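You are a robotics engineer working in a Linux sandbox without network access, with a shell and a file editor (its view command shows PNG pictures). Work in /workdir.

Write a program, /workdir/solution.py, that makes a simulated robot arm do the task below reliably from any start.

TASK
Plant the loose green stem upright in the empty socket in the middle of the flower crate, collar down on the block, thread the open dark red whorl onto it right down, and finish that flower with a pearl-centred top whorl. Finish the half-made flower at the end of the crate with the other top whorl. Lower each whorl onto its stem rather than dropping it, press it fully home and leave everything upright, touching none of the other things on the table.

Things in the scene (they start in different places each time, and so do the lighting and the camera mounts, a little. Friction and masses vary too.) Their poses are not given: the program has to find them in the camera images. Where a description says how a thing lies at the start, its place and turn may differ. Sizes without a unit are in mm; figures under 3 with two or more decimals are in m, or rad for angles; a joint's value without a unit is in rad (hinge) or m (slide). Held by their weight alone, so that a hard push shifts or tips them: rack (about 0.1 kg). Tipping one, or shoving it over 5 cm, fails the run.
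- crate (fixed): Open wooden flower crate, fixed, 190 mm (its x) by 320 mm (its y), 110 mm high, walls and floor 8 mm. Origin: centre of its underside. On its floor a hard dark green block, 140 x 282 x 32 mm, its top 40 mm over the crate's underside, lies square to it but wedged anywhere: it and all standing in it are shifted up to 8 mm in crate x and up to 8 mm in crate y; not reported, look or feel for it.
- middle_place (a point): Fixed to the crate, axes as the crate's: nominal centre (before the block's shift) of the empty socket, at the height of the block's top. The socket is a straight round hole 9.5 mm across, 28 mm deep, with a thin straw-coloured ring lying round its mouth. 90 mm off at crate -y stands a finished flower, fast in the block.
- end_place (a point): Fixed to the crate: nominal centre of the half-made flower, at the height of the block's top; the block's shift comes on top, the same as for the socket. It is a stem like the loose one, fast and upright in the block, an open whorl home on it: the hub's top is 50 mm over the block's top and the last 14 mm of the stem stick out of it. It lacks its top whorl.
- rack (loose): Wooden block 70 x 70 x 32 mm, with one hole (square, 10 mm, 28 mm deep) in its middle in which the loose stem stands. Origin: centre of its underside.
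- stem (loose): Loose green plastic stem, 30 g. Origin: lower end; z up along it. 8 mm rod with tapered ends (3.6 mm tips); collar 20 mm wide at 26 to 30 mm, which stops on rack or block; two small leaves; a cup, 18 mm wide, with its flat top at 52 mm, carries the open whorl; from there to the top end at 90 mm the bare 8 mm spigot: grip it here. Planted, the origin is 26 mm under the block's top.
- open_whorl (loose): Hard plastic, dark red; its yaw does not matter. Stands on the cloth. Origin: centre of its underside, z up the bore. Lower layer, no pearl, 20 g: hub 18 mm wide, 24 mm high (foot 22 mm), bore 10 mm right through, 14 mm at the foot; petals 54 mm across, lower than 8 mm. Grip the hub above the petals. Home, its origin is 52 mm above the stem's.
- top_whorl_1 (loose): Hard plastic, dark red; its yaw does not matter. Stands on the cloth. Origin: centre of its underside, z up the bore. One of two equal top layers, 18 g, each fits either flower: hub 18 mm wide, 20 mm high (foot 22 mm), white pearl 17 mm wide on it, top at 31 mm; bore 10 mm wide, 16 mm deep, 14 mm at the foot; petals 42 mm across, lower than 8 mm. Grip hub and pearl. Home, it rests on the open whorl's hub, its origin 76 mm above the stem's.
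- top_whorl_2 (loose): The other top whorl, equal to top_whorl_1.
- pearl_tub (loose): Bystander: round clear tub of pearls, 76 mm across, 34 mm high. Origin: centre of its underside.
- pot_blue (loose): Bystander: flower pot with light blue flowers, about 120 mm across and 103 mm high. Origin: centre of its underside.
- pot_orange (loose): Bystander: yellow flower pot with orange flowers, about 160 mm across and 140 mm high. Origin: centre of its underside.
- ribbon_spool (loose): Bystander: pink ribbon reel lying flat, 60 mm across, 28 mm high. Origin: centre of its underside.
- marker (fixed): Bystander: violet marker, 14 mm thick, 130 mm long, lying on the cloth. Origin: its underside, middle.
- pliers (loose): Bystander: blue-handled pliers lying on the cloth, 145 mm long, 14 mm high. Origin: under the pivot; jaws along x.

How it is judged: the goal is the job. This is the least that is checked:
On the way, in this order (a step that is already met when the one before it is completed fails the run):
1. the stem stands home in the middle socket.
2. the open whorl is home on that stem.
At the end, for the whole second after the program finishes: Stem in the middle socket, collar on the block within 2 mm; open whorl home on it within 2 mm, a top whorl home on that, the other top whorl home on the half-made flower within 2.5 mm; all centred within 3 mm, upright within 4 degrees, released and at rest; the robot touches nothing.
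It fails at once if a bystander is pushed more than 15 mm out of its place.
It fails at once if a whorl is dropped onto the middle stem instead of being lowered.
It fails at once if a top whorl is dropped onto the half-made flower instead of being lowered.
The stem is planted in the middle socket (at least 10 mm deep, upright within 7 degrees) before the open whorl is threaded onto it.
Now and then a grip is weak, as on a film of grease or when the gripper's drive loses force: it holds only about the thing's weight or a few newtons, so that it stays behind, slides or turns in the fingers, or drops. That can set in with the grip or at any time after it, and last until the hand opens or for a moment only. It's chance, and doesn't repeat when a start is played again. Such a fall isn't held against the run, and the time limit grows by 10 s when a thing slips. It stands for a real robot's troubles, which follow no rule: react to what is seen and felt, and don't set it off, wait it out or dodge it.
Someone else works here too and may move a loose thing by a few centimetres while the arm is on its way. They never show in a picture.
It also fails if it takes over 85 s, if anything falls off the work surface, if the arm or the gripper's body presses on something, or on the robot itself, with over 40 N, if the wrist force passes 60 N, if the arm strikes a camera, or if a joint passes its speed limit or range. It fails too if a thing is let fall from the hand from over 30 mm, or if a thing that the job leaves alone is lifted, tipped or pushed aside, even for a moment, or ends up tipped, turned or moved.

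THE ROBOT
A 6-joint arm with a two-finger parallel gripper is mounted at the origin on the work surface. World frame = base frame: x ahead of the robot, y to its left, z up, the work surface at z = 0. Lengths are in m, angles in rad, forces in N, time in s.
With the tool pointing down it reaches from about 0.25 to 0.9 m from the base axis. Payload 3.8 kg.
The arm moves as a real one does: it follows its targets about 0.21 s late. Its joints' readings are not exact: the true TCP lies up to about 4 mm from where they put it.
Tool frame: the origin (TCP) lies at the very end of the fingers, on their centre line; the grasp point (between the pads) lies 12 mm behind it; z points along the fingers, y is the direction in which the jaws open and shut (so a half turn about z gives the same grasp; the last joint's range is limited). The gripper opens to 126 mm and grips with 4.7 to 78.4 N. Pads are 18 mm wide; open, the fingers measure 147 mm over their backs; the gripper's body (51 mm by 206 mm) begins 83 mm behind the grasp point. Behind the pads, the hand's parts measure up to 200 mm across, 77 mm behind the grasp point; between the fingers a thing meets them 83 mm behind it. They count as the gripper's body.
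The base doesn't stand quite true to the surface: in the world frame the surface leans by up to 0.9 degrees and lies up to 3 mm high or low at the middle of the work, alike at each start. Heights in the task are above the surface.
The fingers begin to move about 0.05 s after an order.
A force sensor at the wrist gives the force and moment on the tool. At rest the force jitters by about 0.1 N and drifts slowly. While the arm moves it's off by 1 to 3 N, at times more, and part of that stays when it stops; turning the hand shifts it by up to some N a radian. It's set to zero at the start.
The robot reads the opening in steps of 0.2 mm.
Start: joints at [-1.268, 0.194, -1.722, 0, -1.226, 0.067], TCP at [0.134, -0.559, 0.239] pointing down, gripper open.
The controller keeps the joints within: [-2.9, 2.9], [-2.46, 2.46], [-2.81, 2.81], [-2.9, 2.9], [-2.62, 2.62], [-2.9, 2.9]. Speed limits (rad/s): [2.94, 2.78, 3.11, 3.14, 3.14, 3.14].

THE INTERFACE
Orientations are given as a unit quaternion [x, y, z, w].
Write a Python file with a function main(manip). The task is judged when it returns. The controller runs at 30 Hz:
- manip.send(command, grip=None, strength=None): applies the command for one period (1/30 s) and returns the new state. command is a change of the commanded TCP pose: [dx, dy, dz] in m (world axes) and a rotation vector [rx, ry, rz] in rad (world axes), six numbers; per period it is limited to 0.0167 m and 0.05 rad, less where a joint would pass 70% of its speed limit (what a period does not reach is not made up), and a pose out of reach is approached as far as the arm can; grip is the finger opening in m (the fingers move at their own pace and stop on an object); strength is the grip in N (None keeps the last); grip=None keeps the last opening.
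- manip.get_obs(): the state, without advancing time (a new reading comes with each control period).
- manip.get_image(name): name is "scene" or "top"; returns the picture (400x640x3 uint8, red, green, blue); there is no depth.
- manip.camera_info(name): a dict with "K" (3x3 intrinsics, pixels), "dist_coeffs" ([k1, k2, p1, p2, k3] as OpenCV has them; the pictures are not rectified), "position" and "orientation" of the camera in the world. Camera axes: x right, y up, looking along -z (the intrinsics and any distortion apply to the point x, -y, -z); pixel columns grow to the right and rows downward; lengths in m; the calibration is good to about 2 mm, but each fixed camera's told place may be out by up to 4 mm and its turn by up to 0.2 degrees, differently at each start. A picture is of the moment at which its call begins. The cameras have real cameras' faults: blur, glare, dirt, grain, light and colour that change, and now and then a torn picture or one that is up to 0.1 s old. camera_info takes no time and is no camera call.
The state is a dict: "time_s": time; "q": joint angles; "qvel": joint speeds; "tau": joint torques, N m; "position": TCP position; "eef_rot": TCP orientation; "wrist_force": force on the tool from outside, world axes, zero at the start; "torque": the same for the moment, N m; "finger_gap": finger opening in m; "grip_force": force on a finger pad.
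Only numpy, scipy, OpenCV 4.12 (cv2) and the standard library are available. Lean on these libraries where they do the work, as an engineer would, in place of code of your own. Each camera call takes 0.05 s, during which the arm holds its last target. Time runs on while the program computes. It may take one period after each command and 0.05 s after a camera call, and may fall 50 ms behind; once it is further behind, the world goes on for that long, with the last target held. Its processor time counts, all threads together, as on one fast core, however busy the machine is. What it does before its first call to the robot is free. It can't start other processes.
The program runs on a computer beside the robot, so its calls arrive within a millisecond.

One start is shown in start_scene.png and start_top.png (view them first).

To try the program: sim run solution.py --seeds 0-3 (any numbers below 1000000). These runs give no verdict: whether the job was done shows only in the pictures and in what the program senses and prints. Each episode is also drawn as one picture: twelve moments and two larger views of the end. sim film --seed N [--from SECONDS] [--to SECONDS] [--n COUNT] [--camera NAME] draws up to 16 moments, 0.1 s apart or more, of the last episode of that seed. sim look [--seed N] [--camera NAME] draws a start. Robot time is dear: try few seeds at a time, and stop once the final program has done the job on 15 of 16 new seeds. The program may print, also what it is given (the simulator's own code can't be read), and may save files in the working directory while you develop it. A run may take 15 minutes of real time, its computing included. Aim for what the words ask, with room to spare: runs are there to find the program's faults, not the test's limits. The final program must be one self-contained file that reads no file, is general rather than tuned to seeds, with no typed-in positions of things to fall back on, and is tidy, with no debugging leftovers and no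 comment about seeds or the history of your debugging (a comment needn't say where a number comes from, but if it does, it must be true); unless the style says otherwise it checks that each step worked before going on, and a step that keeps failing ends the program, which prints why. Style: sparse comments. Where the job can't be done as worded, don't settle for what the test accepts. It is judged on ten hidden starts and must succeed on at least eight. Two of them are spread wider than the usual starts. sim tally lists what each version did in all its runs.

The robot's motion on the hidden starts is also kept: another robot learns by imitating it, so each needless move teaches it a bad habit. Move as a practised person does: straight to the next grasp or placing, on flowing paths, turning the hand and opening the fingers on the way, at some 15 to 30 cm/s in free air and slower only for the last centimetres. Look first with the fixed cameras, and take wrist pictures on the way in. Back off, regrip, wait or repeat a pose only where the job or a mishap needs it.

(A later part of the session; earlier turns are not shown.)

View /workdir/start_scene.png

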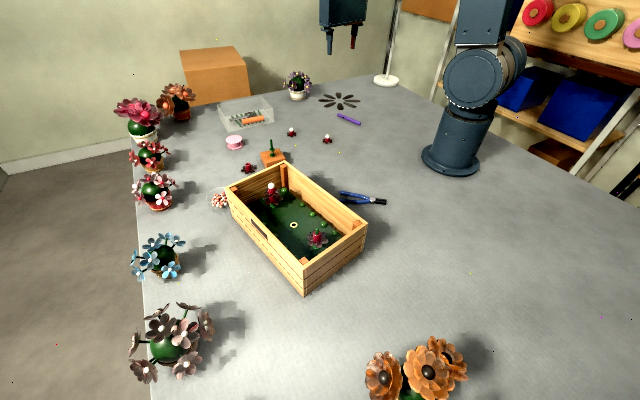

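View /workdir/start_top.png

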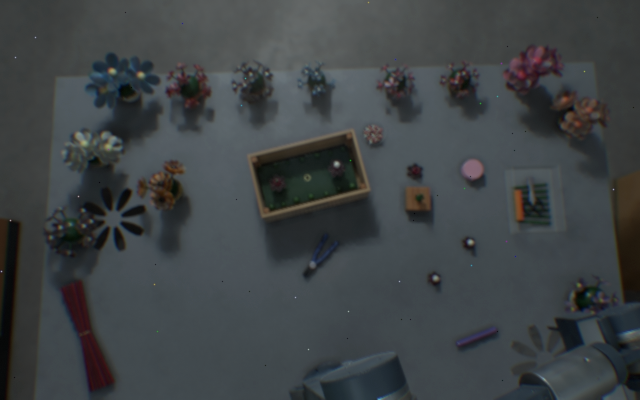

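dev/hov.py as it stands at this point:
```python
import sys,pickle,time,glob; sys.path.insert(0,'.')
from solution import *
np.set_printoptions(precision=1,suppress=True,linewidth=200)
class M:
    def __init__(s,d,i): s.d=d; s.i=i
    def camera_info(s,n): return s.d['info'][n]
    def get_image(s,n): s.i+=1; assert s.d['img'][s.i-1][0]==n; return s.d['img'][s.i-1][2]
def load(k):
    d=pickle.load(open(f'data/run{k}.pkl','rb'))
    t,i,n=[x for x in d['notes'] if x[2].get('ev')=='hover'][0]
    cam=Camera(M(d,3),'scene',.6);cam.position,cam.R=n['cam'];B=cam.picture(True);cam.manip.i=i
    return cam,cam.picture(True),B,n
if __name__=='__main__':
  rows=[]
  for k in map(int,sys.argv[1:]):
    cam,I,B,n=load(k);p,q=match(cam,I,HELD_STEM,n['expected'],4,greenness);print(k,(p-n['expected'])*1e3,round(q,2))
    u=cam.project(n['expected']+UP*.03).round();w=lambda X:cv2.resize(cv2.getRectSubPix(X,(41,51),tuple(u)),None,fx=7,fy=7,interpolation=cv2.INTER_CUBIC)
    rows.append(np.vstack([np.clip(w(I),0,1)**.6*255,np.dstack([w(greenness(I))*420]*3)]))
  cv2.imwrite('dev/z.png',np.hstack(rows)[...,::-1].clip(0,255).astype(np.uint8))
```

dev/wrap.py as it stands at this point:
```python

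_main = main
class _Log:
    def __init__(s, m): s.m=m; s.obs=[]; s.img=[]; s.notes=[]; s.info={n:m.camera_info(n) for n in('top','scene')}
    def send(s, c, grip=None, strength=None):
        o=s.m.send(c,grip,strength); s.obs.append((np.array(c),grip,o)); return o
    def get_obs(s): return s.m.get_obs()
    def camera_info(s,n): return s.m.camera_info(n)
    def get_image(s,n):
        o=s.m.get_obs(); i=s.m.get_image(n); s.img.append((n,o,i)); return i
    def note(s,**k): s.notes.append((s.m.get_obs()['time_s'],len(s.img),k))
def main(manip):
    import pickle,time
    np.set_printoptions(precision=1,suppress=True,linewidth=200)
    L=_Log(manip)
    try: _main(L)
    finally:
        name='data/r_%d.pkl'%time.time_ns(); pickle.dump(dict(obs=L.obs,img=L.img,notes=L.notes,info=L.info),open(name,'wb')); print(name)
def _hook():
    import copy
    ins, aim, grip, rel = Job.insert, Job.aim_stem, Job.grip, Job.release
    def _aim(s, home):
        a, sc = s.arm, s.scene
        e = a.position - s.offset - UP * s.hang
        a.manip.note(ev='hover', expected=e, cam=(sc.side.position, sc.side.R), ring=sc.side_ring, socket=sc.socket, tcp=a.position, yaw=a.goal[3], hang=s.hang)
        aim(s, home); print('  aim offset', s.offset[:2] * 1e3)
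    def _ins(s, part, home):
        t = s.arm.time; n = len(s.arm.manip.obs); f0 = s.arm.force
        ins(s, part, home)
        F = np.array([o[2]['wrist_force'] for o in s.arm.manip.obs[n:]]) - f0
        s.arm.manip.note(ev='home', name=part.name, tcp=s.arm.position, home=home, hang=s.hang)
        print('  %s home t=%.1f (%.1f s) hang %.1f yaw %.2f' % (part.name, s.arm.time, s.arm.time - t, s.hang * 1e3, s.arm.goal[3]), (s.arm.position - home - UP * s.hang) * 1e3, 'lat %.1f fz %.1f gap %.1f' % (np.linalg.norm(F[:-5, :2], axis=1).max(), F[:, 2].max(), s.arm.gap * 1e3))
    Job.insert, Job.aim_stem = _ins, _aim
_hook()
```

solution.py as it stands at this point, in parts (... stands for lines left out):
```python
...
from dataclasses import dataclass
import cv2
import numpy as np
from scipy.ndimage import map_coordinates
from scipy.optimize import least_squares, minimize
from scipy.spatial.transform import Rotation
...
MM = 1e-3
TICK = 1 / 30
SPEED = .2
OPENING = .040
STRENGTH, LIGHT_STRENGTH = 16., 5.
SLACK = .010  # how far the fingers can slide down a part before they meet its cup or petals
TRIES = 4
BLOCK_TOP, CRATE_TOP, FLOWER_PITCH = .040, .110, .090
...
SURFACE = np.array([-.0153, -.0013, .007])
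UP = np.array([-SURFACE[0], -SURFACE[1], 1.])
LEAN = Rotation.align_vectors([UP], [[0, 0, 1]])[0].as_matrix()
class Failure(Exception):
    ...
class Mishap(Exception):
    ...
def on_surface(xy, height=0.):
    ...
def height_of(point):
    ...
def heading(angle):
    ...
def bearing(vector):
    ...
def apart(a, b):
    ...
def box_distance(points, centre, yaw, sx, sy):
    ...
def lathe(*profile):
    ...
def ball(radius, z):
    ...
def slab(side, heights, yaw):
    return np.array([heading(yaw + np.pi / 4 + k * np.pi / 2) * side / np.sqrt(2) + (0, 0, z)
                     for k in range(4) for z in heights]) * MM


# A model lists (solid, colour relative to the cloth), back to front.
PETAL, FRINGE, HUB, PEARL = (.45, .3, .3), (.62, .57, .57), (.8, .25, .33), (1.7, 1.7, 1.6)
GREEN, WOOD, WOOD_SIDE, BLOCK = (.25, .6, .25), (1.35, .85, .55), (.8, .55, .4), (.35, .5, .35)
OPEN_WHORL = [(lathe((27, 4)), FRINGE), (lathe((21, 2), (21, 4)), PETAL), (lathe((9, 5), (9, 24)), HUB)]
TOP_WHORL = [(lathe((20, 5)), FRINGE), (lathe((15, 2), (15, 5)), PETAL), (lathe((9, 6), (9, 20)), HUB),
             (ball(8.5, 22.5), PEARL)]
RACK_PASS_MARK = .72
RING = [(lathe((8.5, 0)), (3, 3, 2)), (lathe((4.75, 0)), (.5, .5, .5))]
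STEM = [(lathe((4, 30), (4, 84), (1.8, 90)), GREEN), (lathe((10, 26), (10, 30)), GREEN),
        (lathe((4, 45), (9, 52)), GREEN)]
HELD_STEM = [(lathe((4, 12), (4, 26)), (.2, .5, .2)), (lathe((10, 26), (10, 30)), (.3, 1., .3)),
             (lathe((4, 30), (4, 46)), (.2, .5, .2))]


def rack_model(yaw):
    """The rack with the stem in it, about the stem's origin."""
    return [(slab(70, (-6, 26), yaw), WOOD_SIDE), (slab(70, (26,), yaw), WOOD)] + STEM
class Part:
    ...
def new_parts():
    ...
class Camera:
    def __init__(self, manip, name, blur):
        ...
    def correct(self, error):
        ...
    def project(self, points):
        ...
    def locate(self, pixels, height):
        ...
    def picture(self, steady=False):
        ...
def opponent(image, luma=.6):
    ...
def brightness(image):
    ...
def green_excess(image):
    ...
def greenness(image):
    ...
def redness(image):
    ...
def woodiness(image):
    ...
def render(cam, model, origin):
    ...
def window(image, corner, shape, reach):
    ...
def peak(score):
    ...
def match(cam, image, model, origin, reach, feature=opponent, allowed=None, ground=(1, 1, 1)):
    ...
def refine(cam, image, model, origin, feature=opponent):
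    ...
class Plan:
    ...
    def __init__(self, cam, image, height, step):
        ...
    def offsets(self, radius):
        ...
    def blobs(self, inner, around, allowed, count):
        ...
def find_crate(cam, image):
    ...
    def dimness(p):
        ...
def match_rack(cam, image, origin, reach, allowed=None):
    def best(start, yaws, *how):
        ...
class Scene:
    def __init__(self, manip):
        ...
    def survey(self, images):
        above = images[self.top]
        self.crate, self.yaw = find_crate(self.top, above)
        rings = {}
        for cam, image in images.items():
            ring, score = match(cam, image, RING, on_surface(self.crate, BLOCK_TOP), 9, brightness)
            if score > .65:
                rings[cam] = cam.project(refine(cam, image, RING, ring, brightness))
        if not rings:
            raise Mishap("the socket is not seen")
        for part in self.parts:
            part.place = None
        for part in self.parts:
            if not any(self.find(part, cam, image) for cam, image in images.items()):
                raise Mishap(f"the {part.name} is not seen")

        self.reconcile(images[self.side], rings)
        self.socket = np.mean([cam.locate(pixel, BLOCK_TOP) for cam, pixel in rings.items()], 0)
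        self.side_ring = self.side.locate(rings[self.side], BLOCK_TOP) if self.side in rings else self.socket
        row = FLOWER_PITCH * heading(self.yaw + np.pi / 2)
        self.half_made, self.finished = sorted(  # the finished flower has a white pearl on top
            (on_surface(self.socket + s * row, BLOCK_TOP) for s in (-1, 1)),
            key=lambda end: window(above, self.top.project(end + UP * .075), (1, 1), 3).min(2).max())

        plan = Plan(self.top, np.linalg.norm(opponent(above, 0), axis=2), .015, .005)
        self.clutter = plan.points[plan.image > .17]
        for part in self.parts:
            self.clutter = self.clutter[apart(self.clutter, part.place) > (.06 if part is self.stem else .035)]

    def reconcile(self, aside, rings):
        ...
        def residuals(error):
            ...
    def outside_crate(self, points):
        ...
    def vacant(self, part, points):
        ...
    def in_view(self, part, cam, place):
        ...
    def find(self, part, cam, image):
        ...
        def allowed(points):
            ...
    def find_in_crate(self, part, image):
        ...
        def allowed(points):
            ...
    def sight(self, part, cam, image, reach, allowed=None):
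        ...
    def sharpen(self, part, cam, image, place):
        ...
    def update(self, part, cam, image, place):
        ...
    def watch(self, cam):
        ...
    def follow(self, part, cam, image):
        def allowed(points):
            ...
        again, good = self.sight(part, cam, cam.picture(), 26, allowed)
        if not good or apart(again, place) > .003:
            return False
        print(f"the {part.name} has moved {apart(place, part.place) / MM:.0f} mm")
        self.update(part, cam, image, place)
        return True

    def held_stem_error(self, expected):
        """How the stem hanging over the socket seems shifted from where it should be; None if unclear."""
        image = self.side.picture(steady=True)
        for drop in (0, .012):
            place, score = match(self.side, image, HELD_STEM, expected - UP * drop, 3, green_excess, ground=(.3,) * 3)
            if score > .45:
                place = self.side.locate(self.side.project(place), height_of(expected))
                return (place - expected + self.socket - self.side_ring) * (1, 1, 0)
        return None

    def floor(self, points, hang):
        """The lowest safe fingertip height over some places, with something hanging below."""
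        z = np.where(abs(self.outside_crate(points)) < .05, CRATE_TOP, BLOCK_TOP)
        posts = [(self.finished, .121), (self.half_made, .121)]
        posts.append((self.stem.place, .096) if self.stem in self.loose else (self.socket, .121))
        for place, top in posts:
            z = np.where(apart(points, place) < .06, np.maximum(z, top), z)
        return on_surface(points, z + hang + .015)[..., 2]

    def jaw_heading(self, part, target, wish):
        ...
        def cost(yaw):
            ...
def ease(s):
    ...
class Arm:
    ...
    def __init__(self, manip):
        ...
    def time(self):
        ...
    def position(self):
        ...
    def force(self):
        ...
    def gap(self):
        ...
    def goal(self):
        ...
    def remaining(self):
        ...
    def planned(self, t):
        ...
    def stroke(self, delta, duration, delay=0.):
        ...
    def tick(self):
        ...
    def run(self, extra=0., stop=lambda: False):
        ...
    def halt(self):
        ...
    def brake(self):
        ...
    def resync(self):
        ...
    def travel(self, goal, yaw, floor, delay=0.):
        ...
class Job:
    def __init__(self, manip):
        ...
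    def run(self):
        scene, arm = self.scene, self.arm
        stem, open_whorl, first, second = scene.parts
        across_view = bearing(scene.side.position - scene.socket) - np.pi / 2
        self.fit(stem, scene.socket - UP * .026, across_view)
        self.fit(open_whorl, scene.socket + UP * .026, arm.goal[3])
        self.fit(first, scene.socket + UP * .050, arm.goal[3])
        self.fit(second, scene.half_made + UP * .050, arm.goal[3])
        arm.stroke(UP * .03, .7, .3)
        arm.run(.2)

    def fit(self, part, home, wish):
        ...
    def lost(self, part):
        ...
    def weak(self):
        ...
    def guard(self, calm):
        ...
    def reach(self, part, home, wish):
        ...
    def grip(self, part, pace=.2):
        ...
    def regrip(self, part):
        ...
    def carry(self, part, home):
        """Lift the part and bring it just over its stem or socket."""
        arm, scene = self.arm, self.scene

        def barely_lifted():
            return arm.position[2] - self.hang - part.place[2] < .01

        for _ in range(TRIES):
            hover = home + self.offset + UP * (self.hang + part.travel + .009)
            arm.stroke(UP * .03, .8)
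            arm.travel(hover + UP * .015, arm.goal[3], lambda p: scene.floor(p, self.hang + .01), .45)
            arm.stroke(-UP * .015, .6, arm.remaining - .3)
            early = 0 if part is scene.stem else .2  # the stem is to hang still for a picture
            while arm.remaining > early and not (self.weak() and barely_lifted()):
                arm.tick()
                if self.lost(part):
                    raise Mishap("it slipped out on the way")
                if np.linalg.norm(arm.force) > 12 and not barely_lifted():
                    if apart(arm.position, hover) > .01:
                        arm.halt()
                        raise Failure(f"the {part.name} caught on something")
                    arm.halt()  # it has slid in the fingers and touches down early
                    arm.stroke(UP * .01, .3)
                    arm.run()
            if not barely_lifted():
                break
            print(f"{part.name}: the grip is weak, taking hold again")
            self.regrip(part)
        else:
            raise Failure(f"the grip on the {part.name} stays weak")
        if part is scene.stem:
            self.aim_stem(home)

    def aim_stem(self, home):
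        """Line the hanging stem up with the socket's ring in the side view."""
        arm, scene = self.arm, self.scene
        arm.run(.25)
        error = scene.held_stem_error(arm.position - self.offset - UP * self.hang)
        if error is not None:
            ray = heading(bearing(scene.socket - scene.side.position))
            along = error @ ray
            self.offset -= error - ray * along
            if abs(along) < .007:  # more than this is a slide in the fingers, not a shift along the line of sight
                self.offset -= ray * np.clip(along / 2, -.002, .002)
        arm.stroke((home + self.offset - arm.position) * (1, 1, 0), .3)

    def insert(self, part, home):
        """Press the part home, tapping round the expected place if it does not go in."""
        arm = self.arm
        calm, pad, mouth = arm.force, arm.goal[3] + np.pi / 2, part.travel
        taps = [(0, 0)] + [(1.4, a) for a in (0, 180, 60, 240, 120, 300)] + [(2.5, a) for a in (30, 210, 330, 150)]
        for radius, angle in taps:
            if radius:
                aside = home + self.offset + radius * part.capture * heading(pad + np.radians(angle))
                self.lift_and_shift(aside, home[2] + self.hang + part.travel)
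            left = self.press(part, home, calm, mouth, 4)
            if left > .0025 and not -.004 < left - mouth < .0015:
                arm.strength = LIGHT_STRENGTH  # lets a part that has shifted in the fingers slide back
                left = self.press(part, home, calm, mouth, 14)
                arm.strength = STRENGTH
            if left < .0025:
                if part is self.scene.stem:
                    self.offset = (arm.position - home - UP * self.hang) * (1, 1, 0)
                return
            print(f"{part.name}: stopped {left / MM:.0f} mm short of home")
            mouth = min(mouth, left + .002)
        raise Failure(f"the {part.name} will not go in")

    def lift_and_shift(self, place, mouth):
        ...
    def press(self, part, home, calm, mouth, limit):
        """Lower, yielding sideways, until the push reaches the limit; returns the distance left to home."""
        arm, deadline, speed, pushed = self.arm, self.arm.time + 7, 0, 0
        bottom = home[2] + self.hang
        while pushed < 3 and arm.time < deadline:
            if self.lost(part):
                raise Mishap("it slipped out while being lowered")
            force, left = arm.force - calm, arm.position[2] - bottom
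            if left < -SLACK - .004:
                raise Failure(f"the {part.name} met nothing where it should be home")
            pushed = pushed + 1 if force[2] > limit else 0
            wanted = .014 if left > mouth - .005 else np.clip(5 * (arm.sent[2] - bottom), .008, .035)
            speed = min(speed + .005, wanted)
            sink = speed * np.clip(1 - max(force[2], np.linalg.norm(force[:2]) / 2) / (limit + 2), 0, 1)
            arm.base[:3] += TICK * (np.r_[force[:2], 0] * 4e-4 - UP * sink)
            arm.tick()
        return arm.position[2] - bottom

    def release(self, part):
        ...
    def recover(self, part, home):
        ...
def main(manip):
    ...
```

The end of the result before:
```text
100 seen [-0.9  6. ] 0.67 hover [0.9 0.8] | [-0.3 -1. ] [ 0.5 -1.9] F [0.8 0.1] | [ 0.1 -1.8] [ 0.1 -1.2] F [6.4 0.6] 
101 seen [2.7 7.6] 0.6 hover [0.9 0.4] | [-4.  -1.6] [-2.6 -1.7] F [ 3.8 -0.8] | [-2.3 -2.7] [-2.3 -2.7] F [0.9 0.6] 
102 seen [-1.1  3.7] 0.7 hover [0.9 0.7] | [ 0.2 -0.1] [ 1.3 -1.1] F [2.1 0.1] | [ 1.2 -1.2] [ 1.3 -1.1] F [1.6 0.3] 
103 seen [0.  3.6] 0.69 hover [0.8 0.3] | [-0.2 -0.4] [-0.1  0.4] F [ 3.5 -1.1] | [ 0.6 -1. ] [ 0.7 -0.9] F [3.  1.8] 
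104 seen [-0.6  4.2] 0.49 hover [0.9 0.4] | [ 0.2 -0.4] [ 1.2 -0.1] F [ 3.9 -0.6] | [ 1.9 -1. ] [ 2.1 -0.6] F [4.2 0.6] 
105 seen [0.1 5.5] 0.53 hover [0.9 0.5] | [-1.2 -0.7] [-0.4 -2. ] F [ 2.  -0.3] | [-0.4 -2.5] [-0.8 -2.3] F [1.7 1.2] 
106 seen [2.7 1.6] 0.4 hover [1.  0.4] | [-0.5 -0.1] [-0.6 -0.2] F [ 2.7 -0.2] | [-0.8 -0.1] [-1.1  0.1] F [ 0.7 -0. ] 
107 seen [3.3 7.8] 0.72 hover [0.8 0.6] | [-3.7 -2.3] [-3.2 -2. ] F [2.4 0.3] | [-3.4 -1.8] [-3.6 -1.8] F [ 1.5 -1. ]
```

```bash
cd /workdir; cat > dev/t9.py <<'E'
from hov import *
D=[]
for k in [2,3,4,5,6,7]+list(range(100,108)):
    d=pickle.load(open(f'data/run{k}.pkl','rb'));O=[o[2] for o in d['obs']];T=np.array([o['time_s'] for o in O]);P=np.array([o['position'] for o in O]);F=np.array([o['wrist_force'] for o in O])
    cam,I,B,n=load(k);t,i,h=[x for x in d['notes'] if x[2].get('ev')=='home'][0]
    left=P[:,2]-h['home'][2]-h['hang'];w=(T<t)&(T>t-6)&(apart(P,h['home'])<.012)
    a=w&(left>.026)&(left<.03);b=w&(left>.002)&(left<.008)
    lat=heading(bearing(n['socket']-cam.position)+np.pi/2)
    f=lat@(F[b].mean(0)-F[a].mean(0));true=lat@(P[b].mean(0)-h['home'])*1e3+np.clip(f,-1,1)*.6+f/5
    D.append((cam,I,B,n,lat,-true+lat@(n['ring']-n['socket'])*1e3))
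print('truth',np.array([x[-1] for x in D]))
R_,C_=(.2,.5,.2),(.3,1.,.3)
mods={'a':HELD_STEM,'flat':[(lathe((4,8),(4,26)),C_),(lathe((10,26),(10,30)),C_),(lathe((4,30),(4,46)),C_)],'collar':[(lathe((10,26),(10,30)),C_)],
'hollow':[(lathe((4,12),(4,26)),R_),(lathe((10,26),(10,30)),C_),(lathe((4,30),(4,46)),(.2,.2,.2))]}
sat=lambda c:lambda I:green_excess(I)/(np.maximum(I[...,1],0)+c)
for a,m in mods.items():
  for b,f,df in (('ex',green_excess,0),('sat.3',sat(.3),0),('sat.1',sat(.1),0),('sqrt',lambda I:np.sqrt(np.maximum(green_excess(I),0)+.02),0),('dsat',sat(.3),1),('dex',green_excess,1)):
    E=[];Q=[]
    for cam,I,B,n,lat,tr in D:
        if df:
            G=f(I)-f(B);z=np.dstack([G*0,G,G*0]);p,q=match(cam,z,m,n['expected'],3,lambda X:X[...,1]-X[...,0],ground=(.3,)*3)
        else:p,q=match(cam,I,m,n['expected'],3,f,ground=(.3,)*3)
        E.append(lat@(p-n['expected'])*1e3-tr);Q.append(q)
    print(a,b,np.array(E),'mean %.1f sd %.1f q %.2f %.2f'%(np.mean(E),np.std(E),np.mean(Q),min(Q)))
E
python3 dev/t9.py
```

```text
truth [-0.7 -2.1 -2.8 -1.5 -2.6 -2.  -2.   1.1 -2.3 -1.2 -2.4 -1.2 -1.2  2.1]
a ex [1.4 0.6 1.  1.6 0.9 2.  0.2 1.7 1.1 1.2 1.8 1.4 3.9 1.2] mean 1.4 sd 0.8 q 0.61 0.40
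a sat.3 [1.9 0.3 0.7 0.8 0.3 6.5 0.9 0.1 2.6 1.2 9.5 0.6 1.9 0.5] mean 2.0 sd 2.6 q 0.50 0.38
a sat.1 [ 1.5  0.4  0.4  0.5  0.   9.4  1.6 -0.9  2.9  1.4  9.5  0.3  0.7 -1.4] mean 1.9 sd 3.2 q 0.43 0.32
a sqrt [1.8 0.5 0.9 2.8 0.9 3.8 0.8 2.3 2.3 1.8 9.5 2.  8.7 1.7] mean 2.8 sd 2.7 q 0.56 0.36
a dsat [1.6 0.4 2.6 1.3 0.4 1.6 0.2 0.  2.  0.8 2.1 0.4 1.2 0.4] mean 1.1 sd 0.8 q 0.43 0.21
a dex [1.6 0.7 2.2 2.1 0.9 1.4 0.4 1.5 1.1 1.  2.3 1.3 9.2 1.2] mean 1.9 sd 2.1 q 0.56 0.32
flat ex [2.7 1.1 2.2 4.3 0.8 3.6 1.1 2.4 2.5 2.3 3.9 3.6 6.2 1.4] mean 2.7 sd 1.4 q 0.61 0.46
flat sat.3 [2.3 0.4 1.5 2.  0.3 7.  1.4 0.  3.3 1.5 5.5 0.8 4.2 1. ] mean 2.2 sd 2.0 q 0.49 0.35
flat sat.1 [ 2.4  0.4  0.9  0.6  0.1  9.4  2.1 -0.9  3.5  1.2  9.5  0.2  1.3 -0.8] mean 2.1 sd 3.2 q 0.42 0.30
flat sqrt [3.2 0.9 2.  6.2 0.9 4.9 1.3 3.  3.7 2.7 5.2 5.  8.6 2.1] mean 3.5 sd 2.1 q 0.56 0.38
flat dsat [ 1.8  0.5  5.8  1.8  0.3  3.2  0.9 -0.4  3.5  1.6  5.5  0.7  4.1  0.6] mean 2.2 sd 1.9 q 0.46 0.22
flat dex [2.6 1.2 3.8 4.2 0.9 2.9 1.4 2.1 2.6 2.2 4.  2.7 6.9 1.2] mean 2.7 sd 1.5 q 0.57 0.36
collar ex [1.2 1.  0.9 3.  0.7 3.8 0.5 2.  1.9 1.6 5.9 3.9 7.9 0.9] mean 2.5 sd 2.1 q 0.59 0.38
collar sat.3 [ 1.1  0.3 -1.6  0.9 -0.1  7.6  1.1  0.   2.   1.2  9.5  0.7  1.7 -0.7] mean 1.7 sd 3.0 q 0.52 0.32
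collar sat.1 [ 1.1 -0.1 -2.3 -0.3 -0.6  9.4  1.5 -1.   3.6  1.1  9.5  0.5  0.1 -3.2] mean 1.4 sd 3.6 q 0.47 0.33
collar sqrt [ 0.6  0.8 -0.2  3.8  0.9  6.3  1.   2.3  2.6  1.5  8.   6.2  9.3  1.2] mean 3.2 sd 2.9 q 0.53 0.34
collar dsat [ 1.3  0.7  5.4  1.1  0.4  2.4  0.4 -0.3  1.9  1.   4.9  0.2  9.3 -0.5] mean 2.0 sd 2.6 q 0.49 0.29
collar dex [1.8 1.1 4.  3.1 1.  2.7 0.7 2.3 1.9 1.7 5.  3.1 9.5 1. ] mean 2.8 sd 2.2 q 0.56 0.34
hollow ex [ 0.   0.4  0.3  0.3  1.   0.6 -0.3  0.8  0.2 -0.1  0.4  0.2  0.7  1. ] mean 0.4 sd 0.4 q 0.57 0.39
hollow sat.3 [ 0.3  0.1 -0.3 -0.4  0.8  7.9  0.   0.2  0.4  0.7  9.7 -0.   0.1  0. ] mean 1.4 sd 3.1 q 0.45 0.34
hollow sat.1 [ 0.8  0.3 -0.6 -0.8  0.4  9.4  0.4 -0.3  0.5  2.   9.5 -0.1 -0.2 -2.4] mean 1.3 sd 3.4 q 0.38 0.26
hollow sqrt [-0.3  0.1 -0.1  0.2  1.   0.4  0.1  1.2  0.4 -0.   0.2 -0.1  9.5  1.4] mean 1.0 sd 2.4 q 0.53 0.37
hollow dsat [ 0.8  0.4  1.7  0.7  0.9  0.4 -0.1  0.2  0.2  0.3  0.3  0.1  0.2  0.3] mean 0.5 sd 0.4 q 0.40 0.21
hollow dex [ 0.3  0.5  1.1  1.   1.   0.2 -0.2  0.6  0.2 -0.3  0.6  0.3  9.5  1.1] mean 1.1 sd 2.4 q 0.52 0.29
```

```bash
cd /workdir; python3 - <<'E'
s=open('solution.py').read()
def rep(a,b):
    global s
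    assert s.count(a)==1,a
    s=s.replace(a,b)
def between(a,b,new):
    global s
    i=s.index(a);j=s.index(b,i);s=s[:i]+new+s[j:]
rep("             (lathe((4, 30), (4, 46)), (.2, .5, .2))]","             (lathe((4, 30), (4, 46)), (.2, .2, .2))]  # over the collar, the rod lies in shadow")
between("    def held_stem_error(","    def floor(",'''    def held_stem_error(self, expected):
        """How the stem hanging over the socket seems shifted from where it should be; zero if unclear."""
        image = self.side.picture(steady=True)
        for slid in (0, .012):
            start = expected - UP * slid
            place, score = match(self.side, image, HELD_STEM, start, 3, green_excess, ground=(.3, .3, .3))
            if score > .35:
                return place - start + self.socket - self.side_ring
        return np.zeros(3)

''')
rep("            self.aim_stem(home)\n","            self.aim_stem()\n")
between("    def aim_stem(","    def insert(",'''    def aim_stem(self):
        """Line the hanging stem up with the socket's ring in the side view.

        Only the error along the jaws matters: across them it is the same at the rack as at the socket."""
        arm, scene = self.arm, self.scene
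        arm.run(.25)
        error = scene.held_stem_error(arm.position - self.offset - UP * self.hang)
        jaws, across_view = heading(arm.goal[3]), heading(scene.across_view)
        shift = -jaws * np.clip(error @ across_view / max(jaws @ across_view, .7), -.005, .005)
        self.offset += shift
        arm.stroke(shift, .3)

''')
rep("""        across_view = bearing(scene.side.position - scene.socket) - np.pi / 2
        self.fit(stem, scene.socket - UP * .026, across_view)""","""        self.fit(stem, scene.socket - UP * .026, scene.across_view)""")
rep("        row = FLOWER_PITCH","        self.across_view = bearing(self.side.position - self.socket) - np.pi / 2\n        row = FLOWER_PITCH")
rep("self.press(part, home, calm, mouth, 4)","self.press(part, home, calm, mouth, 6)")
rep("pushed = pushed + 1 if force[2] > limit else 0","pushed = pushed + 1 if force[2] > (limit if left > 0 else 5) else 0")
rep("* 4e-4","* 6e-4")
open('solution.py','w').write(s)
s=open('dev/wrap.py').read()
s=s.replace("def _aim(s, home)","def _aim(s)").replace("aim(s, home);","aim(s);")
open('dev/wrap.py','w').write(s)
E
sed -n '/^# -* what is where/,$p' solution.py; awk 'length>120' solution.py; python3 -m pyflakes solution.py
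```

```text
# ---------------------------------------------------------------- what is where

class Scene:
    def __init__(self, manip):
        self.top, self.side = Camera(manip, "top", 1.3), Camera(manip, "scene", .6)
        self.parts = new_parts()
        self.stem, self.loose = self.parts[0], list(self.parts)
        for _ in range(TRIES):
            try:
                self.survey({cam: cam.picture(steady=True) for cam in (self.top, self.side)})
                return
            except Mishap as mishap:
                reason = mishap
        raise Failure(reason)

    def survey(self, images):
        above = images[self.top]
        self.crate, self.yaw = find_crate(self.top, above)
        rings = {}
        for cam, image in images.items():
            ring, score = match(cam, image, RING, on_surface(self.crate, BLOCK_TOP), 9, brightness)
            if score > .65:
                rings[cam] = cam.project(refine(cam, image, RING, ring, brightness))
        if not rings:
            raise Mishap("the socket is not seen")
        for part in self.parts:
            part.place = None
        for part in self.parts:
            if not any(self.find(part, cam, image) for cam, image in images.items()):
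                raise Mishap(f"the {part.name} is not seen")

        self.reconcile(images[self.side], rings)
        self.socket = np.mean([cam.locate(pixel, BLOCK_TOP) for cam, pixel in rings.items()], 0)
        self.side_ring = self.side.locate(rings[self.side], BLOCK_TOP) if self.side in rings else self.socket
        self.across_view = bearing(self.side.position - self.socket) - np.pi / 2
        row = FLOWER_PITCH * heading(self.yaw + np.pi / 2)
        self.half_made, self.finished = sorted(  # the finished flower has a white pearl on top
            (on_surface(self.socket + s * row, BLOCK_TOP) for s in (-1, 1)),
            key=lambda end: window(above, self.top.project(end + UP * .075), (1, 1), 3).min(2).max())

        plan = Plan(self.top, np.linalg.norm(opponent(above, 0), axis=2), .015, .005)
        self.clutter = plan.points[plan.image > .17]
        for part in self.parts:
            self.clutter = self.clutter[apart(self.clutter, part.place) > (.06 if part is self.stem else .035)]

    def reconcile(self, aside, rings):
        """Fit both cameras' mounting errors so that they agree on what both see."""
        top, side = self.top, self.side
        pixels = [part.seen_by.project(part.place) for part in self.parts]
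        pairs = [(BLOCK_TOP, rings[top], rings[side], .001)] if len(rings) == 2 else []
        for part, pixel in zip(self.parts, pixels):
            place, good = self.sight(part, side, aside, 5)
            if good and part.seen_by is top and self.in_view(part, side, place):
                pairs.append((height_of(place), pixel, side.project(self.sharpen(part, side, aside, place)), .0015))

        def residuals(error):
            top.correct(error[:6])
            side.correct(error[6:])
            return np.concatenate([error / np.tile(np.repeat([.002, .0015], 3), 2)] + [
                (top.locate(a, h) - side.locate(b, h))[:2] / sigma for h, a, b, sigma in pairs])

        residuals(least_squares(residuals, np.zeros(12), x_scale=MM, loss="soft_l1", max_nfev=15).x)
        for part, pixel in zip(self.parts, pixels):
            part.place = part.seen_by.locate(pixel, height_of(part.place))
        self.rack = self.stem.place

    def outside_crate(self, points):
        return box_distance(points, self.crate, self.yaw, .190, .320)

    def vacant(self, part, points):
        """Whether a part could stand at these places on the cloth."""
        free = (self.outside_crate(points) > .015) & (apart(points, np.zeros(2)) > .25)
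        for other in self.loose:
            if other is not part and other.place is not None:
                free &= apart(points, other.place) > .035
        return free

    def in_view(self, part, cam, place):
        """Whether the line of sight to a part clears the crate."""
        point = place + UP * (.04 if part is self.stem else .004)
        ray = cam.position - point
        return self.outside_crate(point + np.linspace(0, CRATE_TOP - point[2], 12)[:, None] * ray / ray[2]).min() > 0

    def find(self, part, cam, image):
        """Search the whole cloth for a part."""
        def allowed(points):
            return self.vacant(part, points)

        if part is self.stem:
            spots = Plan(cam, woodiness(image), .032, .005).blobs((.015, .033), (.055, .07), allowed, 3)
            fits = [match_rack(cam, image, on_surface(p, .006), 4) for p in spots]
        else:
            spots = Plan(cam, redness(image), .006, .005).blobs((0, .02), (.032, .045), allowed, 20)
            fits = [match(cam, image, part.model, on_surface(p), 4, allowed=allowed) for p in spots]
        place, score, *yaw = max(fits, key=lambda f: f[1] * self.in_view(part, cam, f[0]))
        if score < part.pass_mark or not self.in_view(part, cam, place):
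            return False
        if yaw:
            self.rack_yaw = yaw[0]
        self.update(part, cam, image, place)
        return True

    def find_in_crate(self, part, image):
        """Search the block's top for a fallen whorl."""
        def allowed(points):
            flowers = [apart(points, place) for place in (self.finished, self.socket, self.half_made)]
            return (self.outside_crate(points) < -.025) & (np.min(flowers, 0) > .02)

        start = on_surface(self.crate, BLOCK_TOP)
        place, _ = match(self.top, image, part.model, start, 55, allowed=allowed, ground=BLOCK)
        place, score = match(self.top, image, part.model, place, 3, allowed=allowed, ground=BLOCK)
        if score > .6:
            self.update(part, self.top, image, place)
        return score > .6

    def sight(self, part, cam, image, reach, allowed=None):
        """Look for a part round its last place; gives the best place and whether it is convincing."""
        if part is not self.stem:
            place, score = match(cam, image, part.model, part.place, reach, opponent, allowed)
        elif cam is self.side:
            place, score = match(cam, image, STEM, part.place, reach, greenness, allowed)
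        elif allowed is None:
            place, score = match(cam, image, rack_model(self.rack_yaw), part.place, reach)
        else:
            place, score, yaw = match_rack(cam, image, part.place, reach, allowed)
            if score > RACK_PASS_MARK:
                self.rack_yaw = yaw
        return place, score > (RACK_PASS_MARK if part is self.stem and cam is self.top else part.pass_mark)

    def sharpen(self, part, cam, image, place):
        if part is not self.stem:
            return refine(cam, image, part.model, place)
        return refine(cam, image, rack_model(self.rack_yaw), place) if cam is self.top else place

    def update(self, part, cam, image, place):
        part.place, part.seen_by = self.sharpen(part, cam, image, place), cam
        if part is self.stem:
            self.rack = part.place

    def watch(self, cam):
        """Follow the loose parts on the cloth with one camera; returns those seen."""
        image = cam.picture()
        return [part for part in self.loose if height_of(part.place) < .02 and self.follow(part, cam, image)]

    def follow(self, part, cam, image):
        def allowed(points):
            return self.vacant(part, points) & (apart(points, part.place) < .08)

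        tolerance = .005 if cam is self.top else .008
        place, good = self.sight(part, cam, image, 4)
        if good and apart(place, part.place) < tolerance:
            if part.seen_by not in (cam, self.top) and self.in_view(part, cam, place):
                self.update(part, cam, image, place)
            return True
        place, good = self.sight(part, cam, image, 26, allowed)
        if not (good and self.in_view(part, cam, place)) or apart(place, part.place) < tolerance:
            return False
        again, good = self.sight(part, cam, cam.picture(), 26, allowed)
        if not good or apart(again, place) > .003:
            return False
        print(f"the {part.name} has moved {apart(place, part.place) / MM:.0f} mm")
        self.update(part, cam, image, place)
        return True

    def held_stem_error(self, expected):
        """How the stem hanging over the socket seems shifted from where it should be; zero if unclear."""
        image = self.side.picture(steady=True)
        for slid in (0, .012):
            start = expected - UP * slid
            place, score = match(self.side, image, HELD_STEM, start, 3, green_excess, ground=(.3, .3, .3))
            if score > .35:
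                return place - start + self.socket - self.side_ring
        return np.zeros(3)

    def floor(self, points, hang):
        """The lowest safe fingertip height over some places, with something hanging below."""
        z = np.where(abs(self.outside_crate(points)) < .05, CRATE_TOP, BLOCK_TOP)
        posts = [(self.finished, .121), (self.half_made, .121)]
        posts.append((self.stem.place, .096) if self.stem in self.loose else (self.socket, .121))
        for place, top in posts:
            z = np.where(apart(points, place) < .06, np.maximum(z, top), z)
        return on_surface(points, z + hang + .015)[..., 2]

    def jaw_heading(self, part, target, wish):
        """The heading nearest the wish that keeps the hand clear and the last joint in range."""
        lowest = max(bearing(p) + .04 / np.hypot(*p[:2]) for p in (part.place, target)) - 1.15
        yaws = lowest + np.linspace(0, np.pi, 73)
        if part is self.stem:
            return yaws[np.argmin(abs(yaws - wish))]
        near = self.clutter[apart(self.clutter, part.place) < .06]
        grid = np.array([(a, b) for a in np.linspace(-1, 1, 9) for b in (-1, 0, 1)])

        def cost(yaw):
            axes = np.array([heading(yaw), heading(yaw + np.pi / 2)])
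            fingers = part.place + (grid * (OPENING / 2 + .011, .009)) @ axes
            room = [abs(self.outside_crate(fingers)).min() - .008,
                    box_distance(fingers, self.rack, self.rack_yaw, .07, .07).min()]
            room += [apart(fingers, other.place).min() - .02 for other in self.loose if other is not part]
            if len(near):
                room.append(apart(fingers[:, None], near).min())
            if height_of(part.place) < .02:
                room.append(self.outside_crate(part.place + (grid * (.103, .026)) @ axes).min() - .006)
            return abs(yaw - wish) + 400 * np.maximum(.01 - np.array(room), 0).sum()

        return min(yaws, key=cost)


# ---------------------------------------------------------------- motion

def ease(s):
    return .5 - .5 * np.cos(np.pi * np.clip(s, 0, 1))


class Arm:
    """Follows a sum of overlapping smooth strokes in (x, y, z, heading of the jaws)."""

    def __init__(self, manip):
        self.manip, self.obs = manip, manip.get_obs()
        self.rotation = Rotation.from_quat(self.obs["eef_rot"])
        self.sent = np.r_[self.position, bearing(self.rotation.apply((1, 0, 0))) + np.pi / 2]
        self.base, self.strokes, self.clock = self.sent.copy(), [], self.time
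        self.opening, self.strength = None, STRENGTH

    @property
    def time(self):
        return self.manip.get_obs()["time_s"]

    @property
    def position(self):
        return np.array(self.obs["position"])

    @property
    def force(self):
        return np.array(self.obs["wrist_force"])

    @property
    def gap(self):
        return self.obs["finger_gap"]

    @property
    def goal(self):
        return self.base + sum(delta for delta, _, _ in self.strokes)

    @property
    def remaining(self):
        return max([0] + [start + duration - self.clock for _, start, duration in self.strokes])

    def planned(self, t):
        return self.base + sum(delta * ease((t - start) / duration) for delta, start, duration in self.strokes)

    def stroke(self, delta, duration, delay=0.):
        if not self.strokes:
            self.clock = self.time
        self.strokes.append((np.r_[delta, 0.][:4], self.clock + delay, duration))

    def tick(self):
        self.clock += np.clip(self.time + TICK - self.clock, TICK, 1.25 * TICK)
        step = self.planned(self.clock) - self.sent
        step /= max(1, np.linalg.norm(step[:3]) / .016, abs(step[3]) / .045)
        self.sent += step
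        rotation = Rotation.from_matrix(LEAN) * Rotation.from_euler("xz", (np.pi, self.sent[3] - np.pi / 2))
        turn = (rotation * self.rotation.inv()).as_rotvec()
        self.obs = self.manip.send(np.r_[step[:3], turn], self.opening, self.strength)
        self.rotation = rotation
        if not self.remaining:
            self.base, self.strokes = self.goal, []

    def run(self, extra=0., stop=lambda: False):
        """Play out the strokes and some extra time; returns True if stopped early."""
        while self.remaining or extra > 0:
            extra -= 0 if self.remaining else TICK
            self.tick()
            if stop():
                return True
        return False

    def halt(self):
        """Hold the pose that the hand has now."""
        self.base, self.strokes = np.r_[self.position, self.sent[3]], []

    def brake(self):
        """Replace the strokes by a smooth stop."""
        here = self.planned(self.clock)
        half = (self.planned(self.clock + .01) - here) / .01 * .5 / np.pi
        self.base, self.strokes = here - half, [(2 * half, self.clock - .25, .5)]

    def resync(self):
        """At rest, take the measured position for the commanded one."""
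        self.sent[:3] = self.base[:3] = self.position

    def travel(self, goal, yaw, floor, delay=0.):
        """Queue an arch to the goal: rise, cross and descend, overlapped as far as the floor allows."""
        start = self.goal
        level = np.r_[goal[:2] - start[:2], 0, yaw - start[3]]
        share, length = np.linspace(0, 1, 120), np.linalg.norm(level[:2])
        gone = ease(share)
        limit = np.where(np.minimum(gone, 1 - gone) * length > .003, floor(start + gone[:, None] * level), -1)
        top = max(limit.max() + .004, start[2], goal[2])
        rise, fall = top - start[2], top - goal[2]
        t_up, t_down = .35 + rise / SPEED, .35 + fall / SPEED
        t_level = max(.3 + length / SPEED, abs(level[3]) / .7)
        t = share * t_level
        lead = next(d for d in np.arange(0, 9, .03) if (start[2] + rise * ease((t + d) / t_up) >= limit).all())
        height = start[2] + rise * ease((t + lead) / t_up)
        if rise < MM:
            t_down = max(t_down, .6 * t_level)
        drop = next(d for d in np.arange(max(t_level - t_down, t_up - lead - .35, 0), 20, .03)
                    if (height - fall * ease((t - d) / t_down) >= limit).all())
        self.stroke((0, 0, rise), t_up, delay)
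        self.stroke(level, t_level, delay + lead)
        self.stroke((0, 0, -fall), t_down, delay + lead + drop)


# ---------------------------------------------------------------- the job

class Job:
    def __init__(self, manip):
        self.arm, self.scene = Arm(manip), Scene(manip)
        self.offset = np.zeros(3)  # from the cameras' frame to the arm's; learnt at the socket
        self.hang = 0.             # fingertips over the held part's origin

    def run(self):
        scene, arm = self.scene, self.arm
        stem, open_whorl, first, second = scene.parts
        self.fit(stem, scene.socket - UP * .026, scene.across_view)
        self.fit(open_whorl, scene.socket + UP * .026, arm.goal[3])
        self.fit(first, scene.socket + UP * .050, arm.goal[3])
        self.fit(second, scene.half_made + UP * .050, arm.goal[3])
        arm.stroke(UP * .03, .7, .3)
        arm.run(.2)

    def fit(self, part, home, wish):
        for _ in range(TRIES):
            try:
                if part.place is home:
                    self.regrip(part)
                else:
                    self.reach(part, home, wish)
                    self.grip(part)
                    self.carry(part, home)
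                self.insert(part, home)
                self.release(part)
                return
            except Mishap as mishap:
                print(f"{part.name}: {mishap}")
                self.recover(part, home)
        raise Failure(f"the {part.name} is not home after {TRIES} tries")

    def lost(self, part):
        return self.arm.gap < part.width - .004

    def weak(self):
        return self.arm.obs["grip_force"] < STRENGTH / 2

    def guard(self, calm):
        arm = self.arm
        if arm.force[2] - calm > 5:
            arm.halt()
            arm.base[2] += .012
            arm.tick()
            raise Mishap("the fingers met something on the way down")

    def reach(self, part, home, wish):
        """Bring the open fingers round a part, watching on the way whether it stays where it was."""
        arm, scene = self.arm, self.scene
        arm.opening = OPENING
        aim, cameras, next_look, calm = None, [scene.top, scene.side], arm.time + .8, arm.force[2]
        while aim is None or arm.remaining:
            if aim is None or apart(aim, part.place) > .004:
                delay = max(arm.remaining - .45, 0) if aim is None else 0
                if aim is not None:
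                    arm.brake()
                arm.travel(part.place + self.offset + UP * (part.hold + .03), scene.jaw_heading(part, home, wish),
                           lambda p: scene.floor(p, 0), delay)
                arm.stroke(-UP * .03, 1., arm.remaining - .3)
            elif aim is not part.place:
                arm.stroke(part.place - aim, .4)
            aim = part.place
            arm.tick()
            if arm.remaining > .9:
                calm += .2 * (arm.force[2] - calm)
            self.guard(calm + 5 * (arm.remaining > .9))
            if arm.time > next_look and arm.remaining > .5:
                scene.watch(cameras[0] if arm.remaining > 1.2 else scene.side)
                cameras.reverse()
                next_look = arm.time + .3
        arm.run(.12, lambda: self.guard(calm))

    def grip(self, part, pace=.2):
        arm, calm = self.arm, self.arm.force
        shut, arm.opening = part.width - .007, arm.gap  # never so far as to pinch a stem in place of a whorl
        while arm.opening > shut:
            arm.opening = max(arm.opening - pace * TICK, shut)
            arm.tick()
            if np.linalg.norm(arm.force - calm) > 15:
                raise Mishap("the fingers wedged while closing")
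        arm.run(.4, lambda: not self.weak())
        arm.run(.06)
        arm.resync()
        self.hang = arm.position[2] - part.place[2]
        if abs(arm.gap - part.width) > .003:
            raise Mishap(f"the fingers closed to {arm.gap / MM:.0f} mm")
        if part in self.scene.loose:
            self.scene.loose.remove(part)

    def regrip(self, part):
        """Go straight back down to a part's place, open and close again."""
        arm = self.arm
        arm.halt()
        back = part.place + self.offset + UP * part.hold - arm.position
        arm.stroke(back, .25 + np.linalg.norm(back) / .04)
        calm = arm.force[2]
        arm.run(.2, lambda: self.guard(calm))
        arm.opening = max(arm.gap, part.width + .012)
        arm.run(.5, lambda: arm.gap > part.width + .009)
        self.grip(part, pace=.05)

    def carry(self, part, home):
        """Lift the part and bring it just over its stem or socket."""
        arm, scene = self.arm, self.scene

        def barely_lifted():
            return arm.position[2] - self.hang - part.place[2] < .01

        for _ in range(TRIES):
            hover = home + self.offset + UP * (self.hang + part.travel + .009)
            arm.stroke(UP * .03, .8)
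            arm.travel(hover + UP * .015, arm.goal[3], lambda p: scene.floor(p, self.hang + .01), .45)
            arm.stroke(-UP * .015, .6, arm.remaining - .3)
            early = 0 if part is scene.stem else .2  # the stem is to hang still for a picture
            while arm.remaining > early and not (self.weak() and barely_lifted()):
                arm.tick()
                if self.lost(part):
                    raise Mishap("it slipped out on the way")
                if np.linalg.norm(arm.force) > 12 and not barely_lifted():
                    if apart(arm.position, hover) > .01:
                        arm.halt()
                        raise Failure(f"the {part.name} caught on something")
                    arm.halt()  # it has slid in the fingers and touches down early
                    arm.stroke(UP * .01, .3)
                    arm.run()
            if not barely_lifted():
                break
            print(f"{part.name}: the grip is weak, taking hold again")
            self.regrip(part)
        else:
            raise Failure(f"the grip on the {part.name} stays weak")
        if part is scene.stem:
            self.aim_stem()

    def aim_stem(self):
        """Line the hanging stem up with the socket's ring in the side view.

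        Only the error along the jaws matters: across them it is the same at the rack as at the socket."""
        arm, scene = self.arm, self.scene
        arm.run(.25)
        error = scene.held_stem_error(arm.position - self.offset - UP * self.hang)
        jaws, across_view = heading(arm.goal[3]), heading(scene.across_view)
        shift = -jaws * np.clip(error @ across_view / max(jaws @ across_view, .7), -.005, .005)
        self.offset += shift
        arm.stroke(shift, .3)

    def insert(self, part, home):
        """Press the part home, tapping round the expected place if it does not go in."""
        arm = self.arm
        calm, pad, mouth = arm.force, arm.goal[3] + np.pi / 2, part.travel
        taps = [(0, 0)] + [(1.4, a) for a in (0, 180, 60, 240, 120, 300)] + [(2.5, a) for a in (30, 210, 330, 150)]
        for radius, angle in taps:
            if radius:
                aside = home + self.offset + radius * part.capture * heading(pad + np.radians(angle))
                self.lift_and_shift(aside, home[2] + self.hang + part.travel)
            left = self.press(part, home, calm, mouth, 6)
            if left > .0025 and not -.004 < left - mouth < .0015:
                arm.strength = LIGHT_STRENGTH  # lets a part that has shifted in the fingers slide back
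                left = self.press(part, home, calm, mouth, 14)
                arm.strength = STRENGTH
            if left < .0025:
                if part is self.scene.stem:
                    self.offset = (arm.position - home - UP * self.hang) * (1, 1, 0)
                return
            print(f"{part.name}: stopped {left / MM:.0f} mm short of home")
            mouth = min(mouth, left + .002)
        raise Failure(f"the {part.name} will not go in")

    def lift_and_shift(self, place, mouth):
        arm = self.arm
        arm.halt()
        rise = max(mouth - arm.position[2], 0) + .006
        arm.stroke((0, 0, rise), .2 + rise / .08)
        arm.stroke((place - arm.position) * (1, 1, 0), .3, arm.remaining - .1)
        arm.run()

    def press(self, part, home, calm, mouth, limit):
        """Lower, yielding sideways, until the push reaches the limit; returns the distance left to home."""
        arm, deadline, speed, pushed = self.arm, self.arm.time + 7, 0, 0
        bottom = home[2] + self.hang
        while pushed < 3 and arm.time < deadline:
            if self.lost(part):
                raise Mishap("it slipped out while being lowered")
            force, left = arm.force - calm, arm.position[2] - bottom
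            if left < -SLACK - .004:
                raise Failure(f"the {part.name} met nothing where it should be home")
            pushed = pushed + 1 if force[2] > (limit if left > 0 else 5) else 0
            wanted = .014 if left > mouth - .005 else np.clip(5 * (arm.sent[2] - bottom), .008, .035)
            speed = min(speed + .005, wanted)
            sink = speed * np.clip(1 - max(force[2], np.linalg.norm(force[:2]) / 2) / (limit + 2), 0, 1)
            arm.base[:3] += TICK * (np.r_[force[:2], 0] * 6e-4 - UP * sink)
            arm.tick()
        return arm.position[2] - bottom

    def release(self, part):
        arm = self.arm
        arm.halt()
        arm.opening = OPENING
        arm.stroke(UP * .03, .7, .1)
        if not arm.run(stop=lambda: arm.gap > part.width + .006):
            raise Failure("the fingers do not open")

    def recover(self, part, home):
        """Open the hand and find out where the part is now."""
        arm, scene = self.arm, self.scene
        arm.brake()
        arm.opening, arm.strength = OPENING, STRENGTH
        low = arm.position[2] < home[2] + part.hold + part.travel + .02
        if part.place is not home and low and apart(arm.position, home) < .01:
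            part.place = home  # it may have run home by itself: feel for it there
            arm.run(.4)
            return
        if part not in scene.loose:
            scene.loose.append(part)
        arm.stroke((0, 0, max(part.place[2] + part.hold + .04 - arm.goal[2], 0)), .6, .1)
        arm.run(.2)
        spot, part.seen_by = arm.position, None
        if part.place is not home and part in scene.watch(scene.side):
            return
        turn = -.6 if scene.outside_crate(spot) < .05 else .6
        lookout = Rotation.from_euler("z", turn).apply(spot * (1, 1, 0))
        arm.travel(lookout * .4 / np.linalg.norm(lookout) + (0, 0, .2), arm.goal[3] + max(turn, 0),
                   lambda p: scene.floor(p, 0))
        arm.run(.2)
        image = scene.top.picture(steady=True)
        found = scene.find(part, scene.top, image)
        if part is scene.stem:
            found = found and any(part in scene.watch(scene.side) for _ in range(TRIES))
        elif not found:
            found = scene.find_in_crate(part, image)
        if not found:
            raise Failure(f"the {part.name} is not seen standing upright anywhere")


def main(manip):
    try:
        Job(manip).run()
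        print("done: both flowers are finished")
    except Failure as failure:
        print(f"stopped: {failure}")
```

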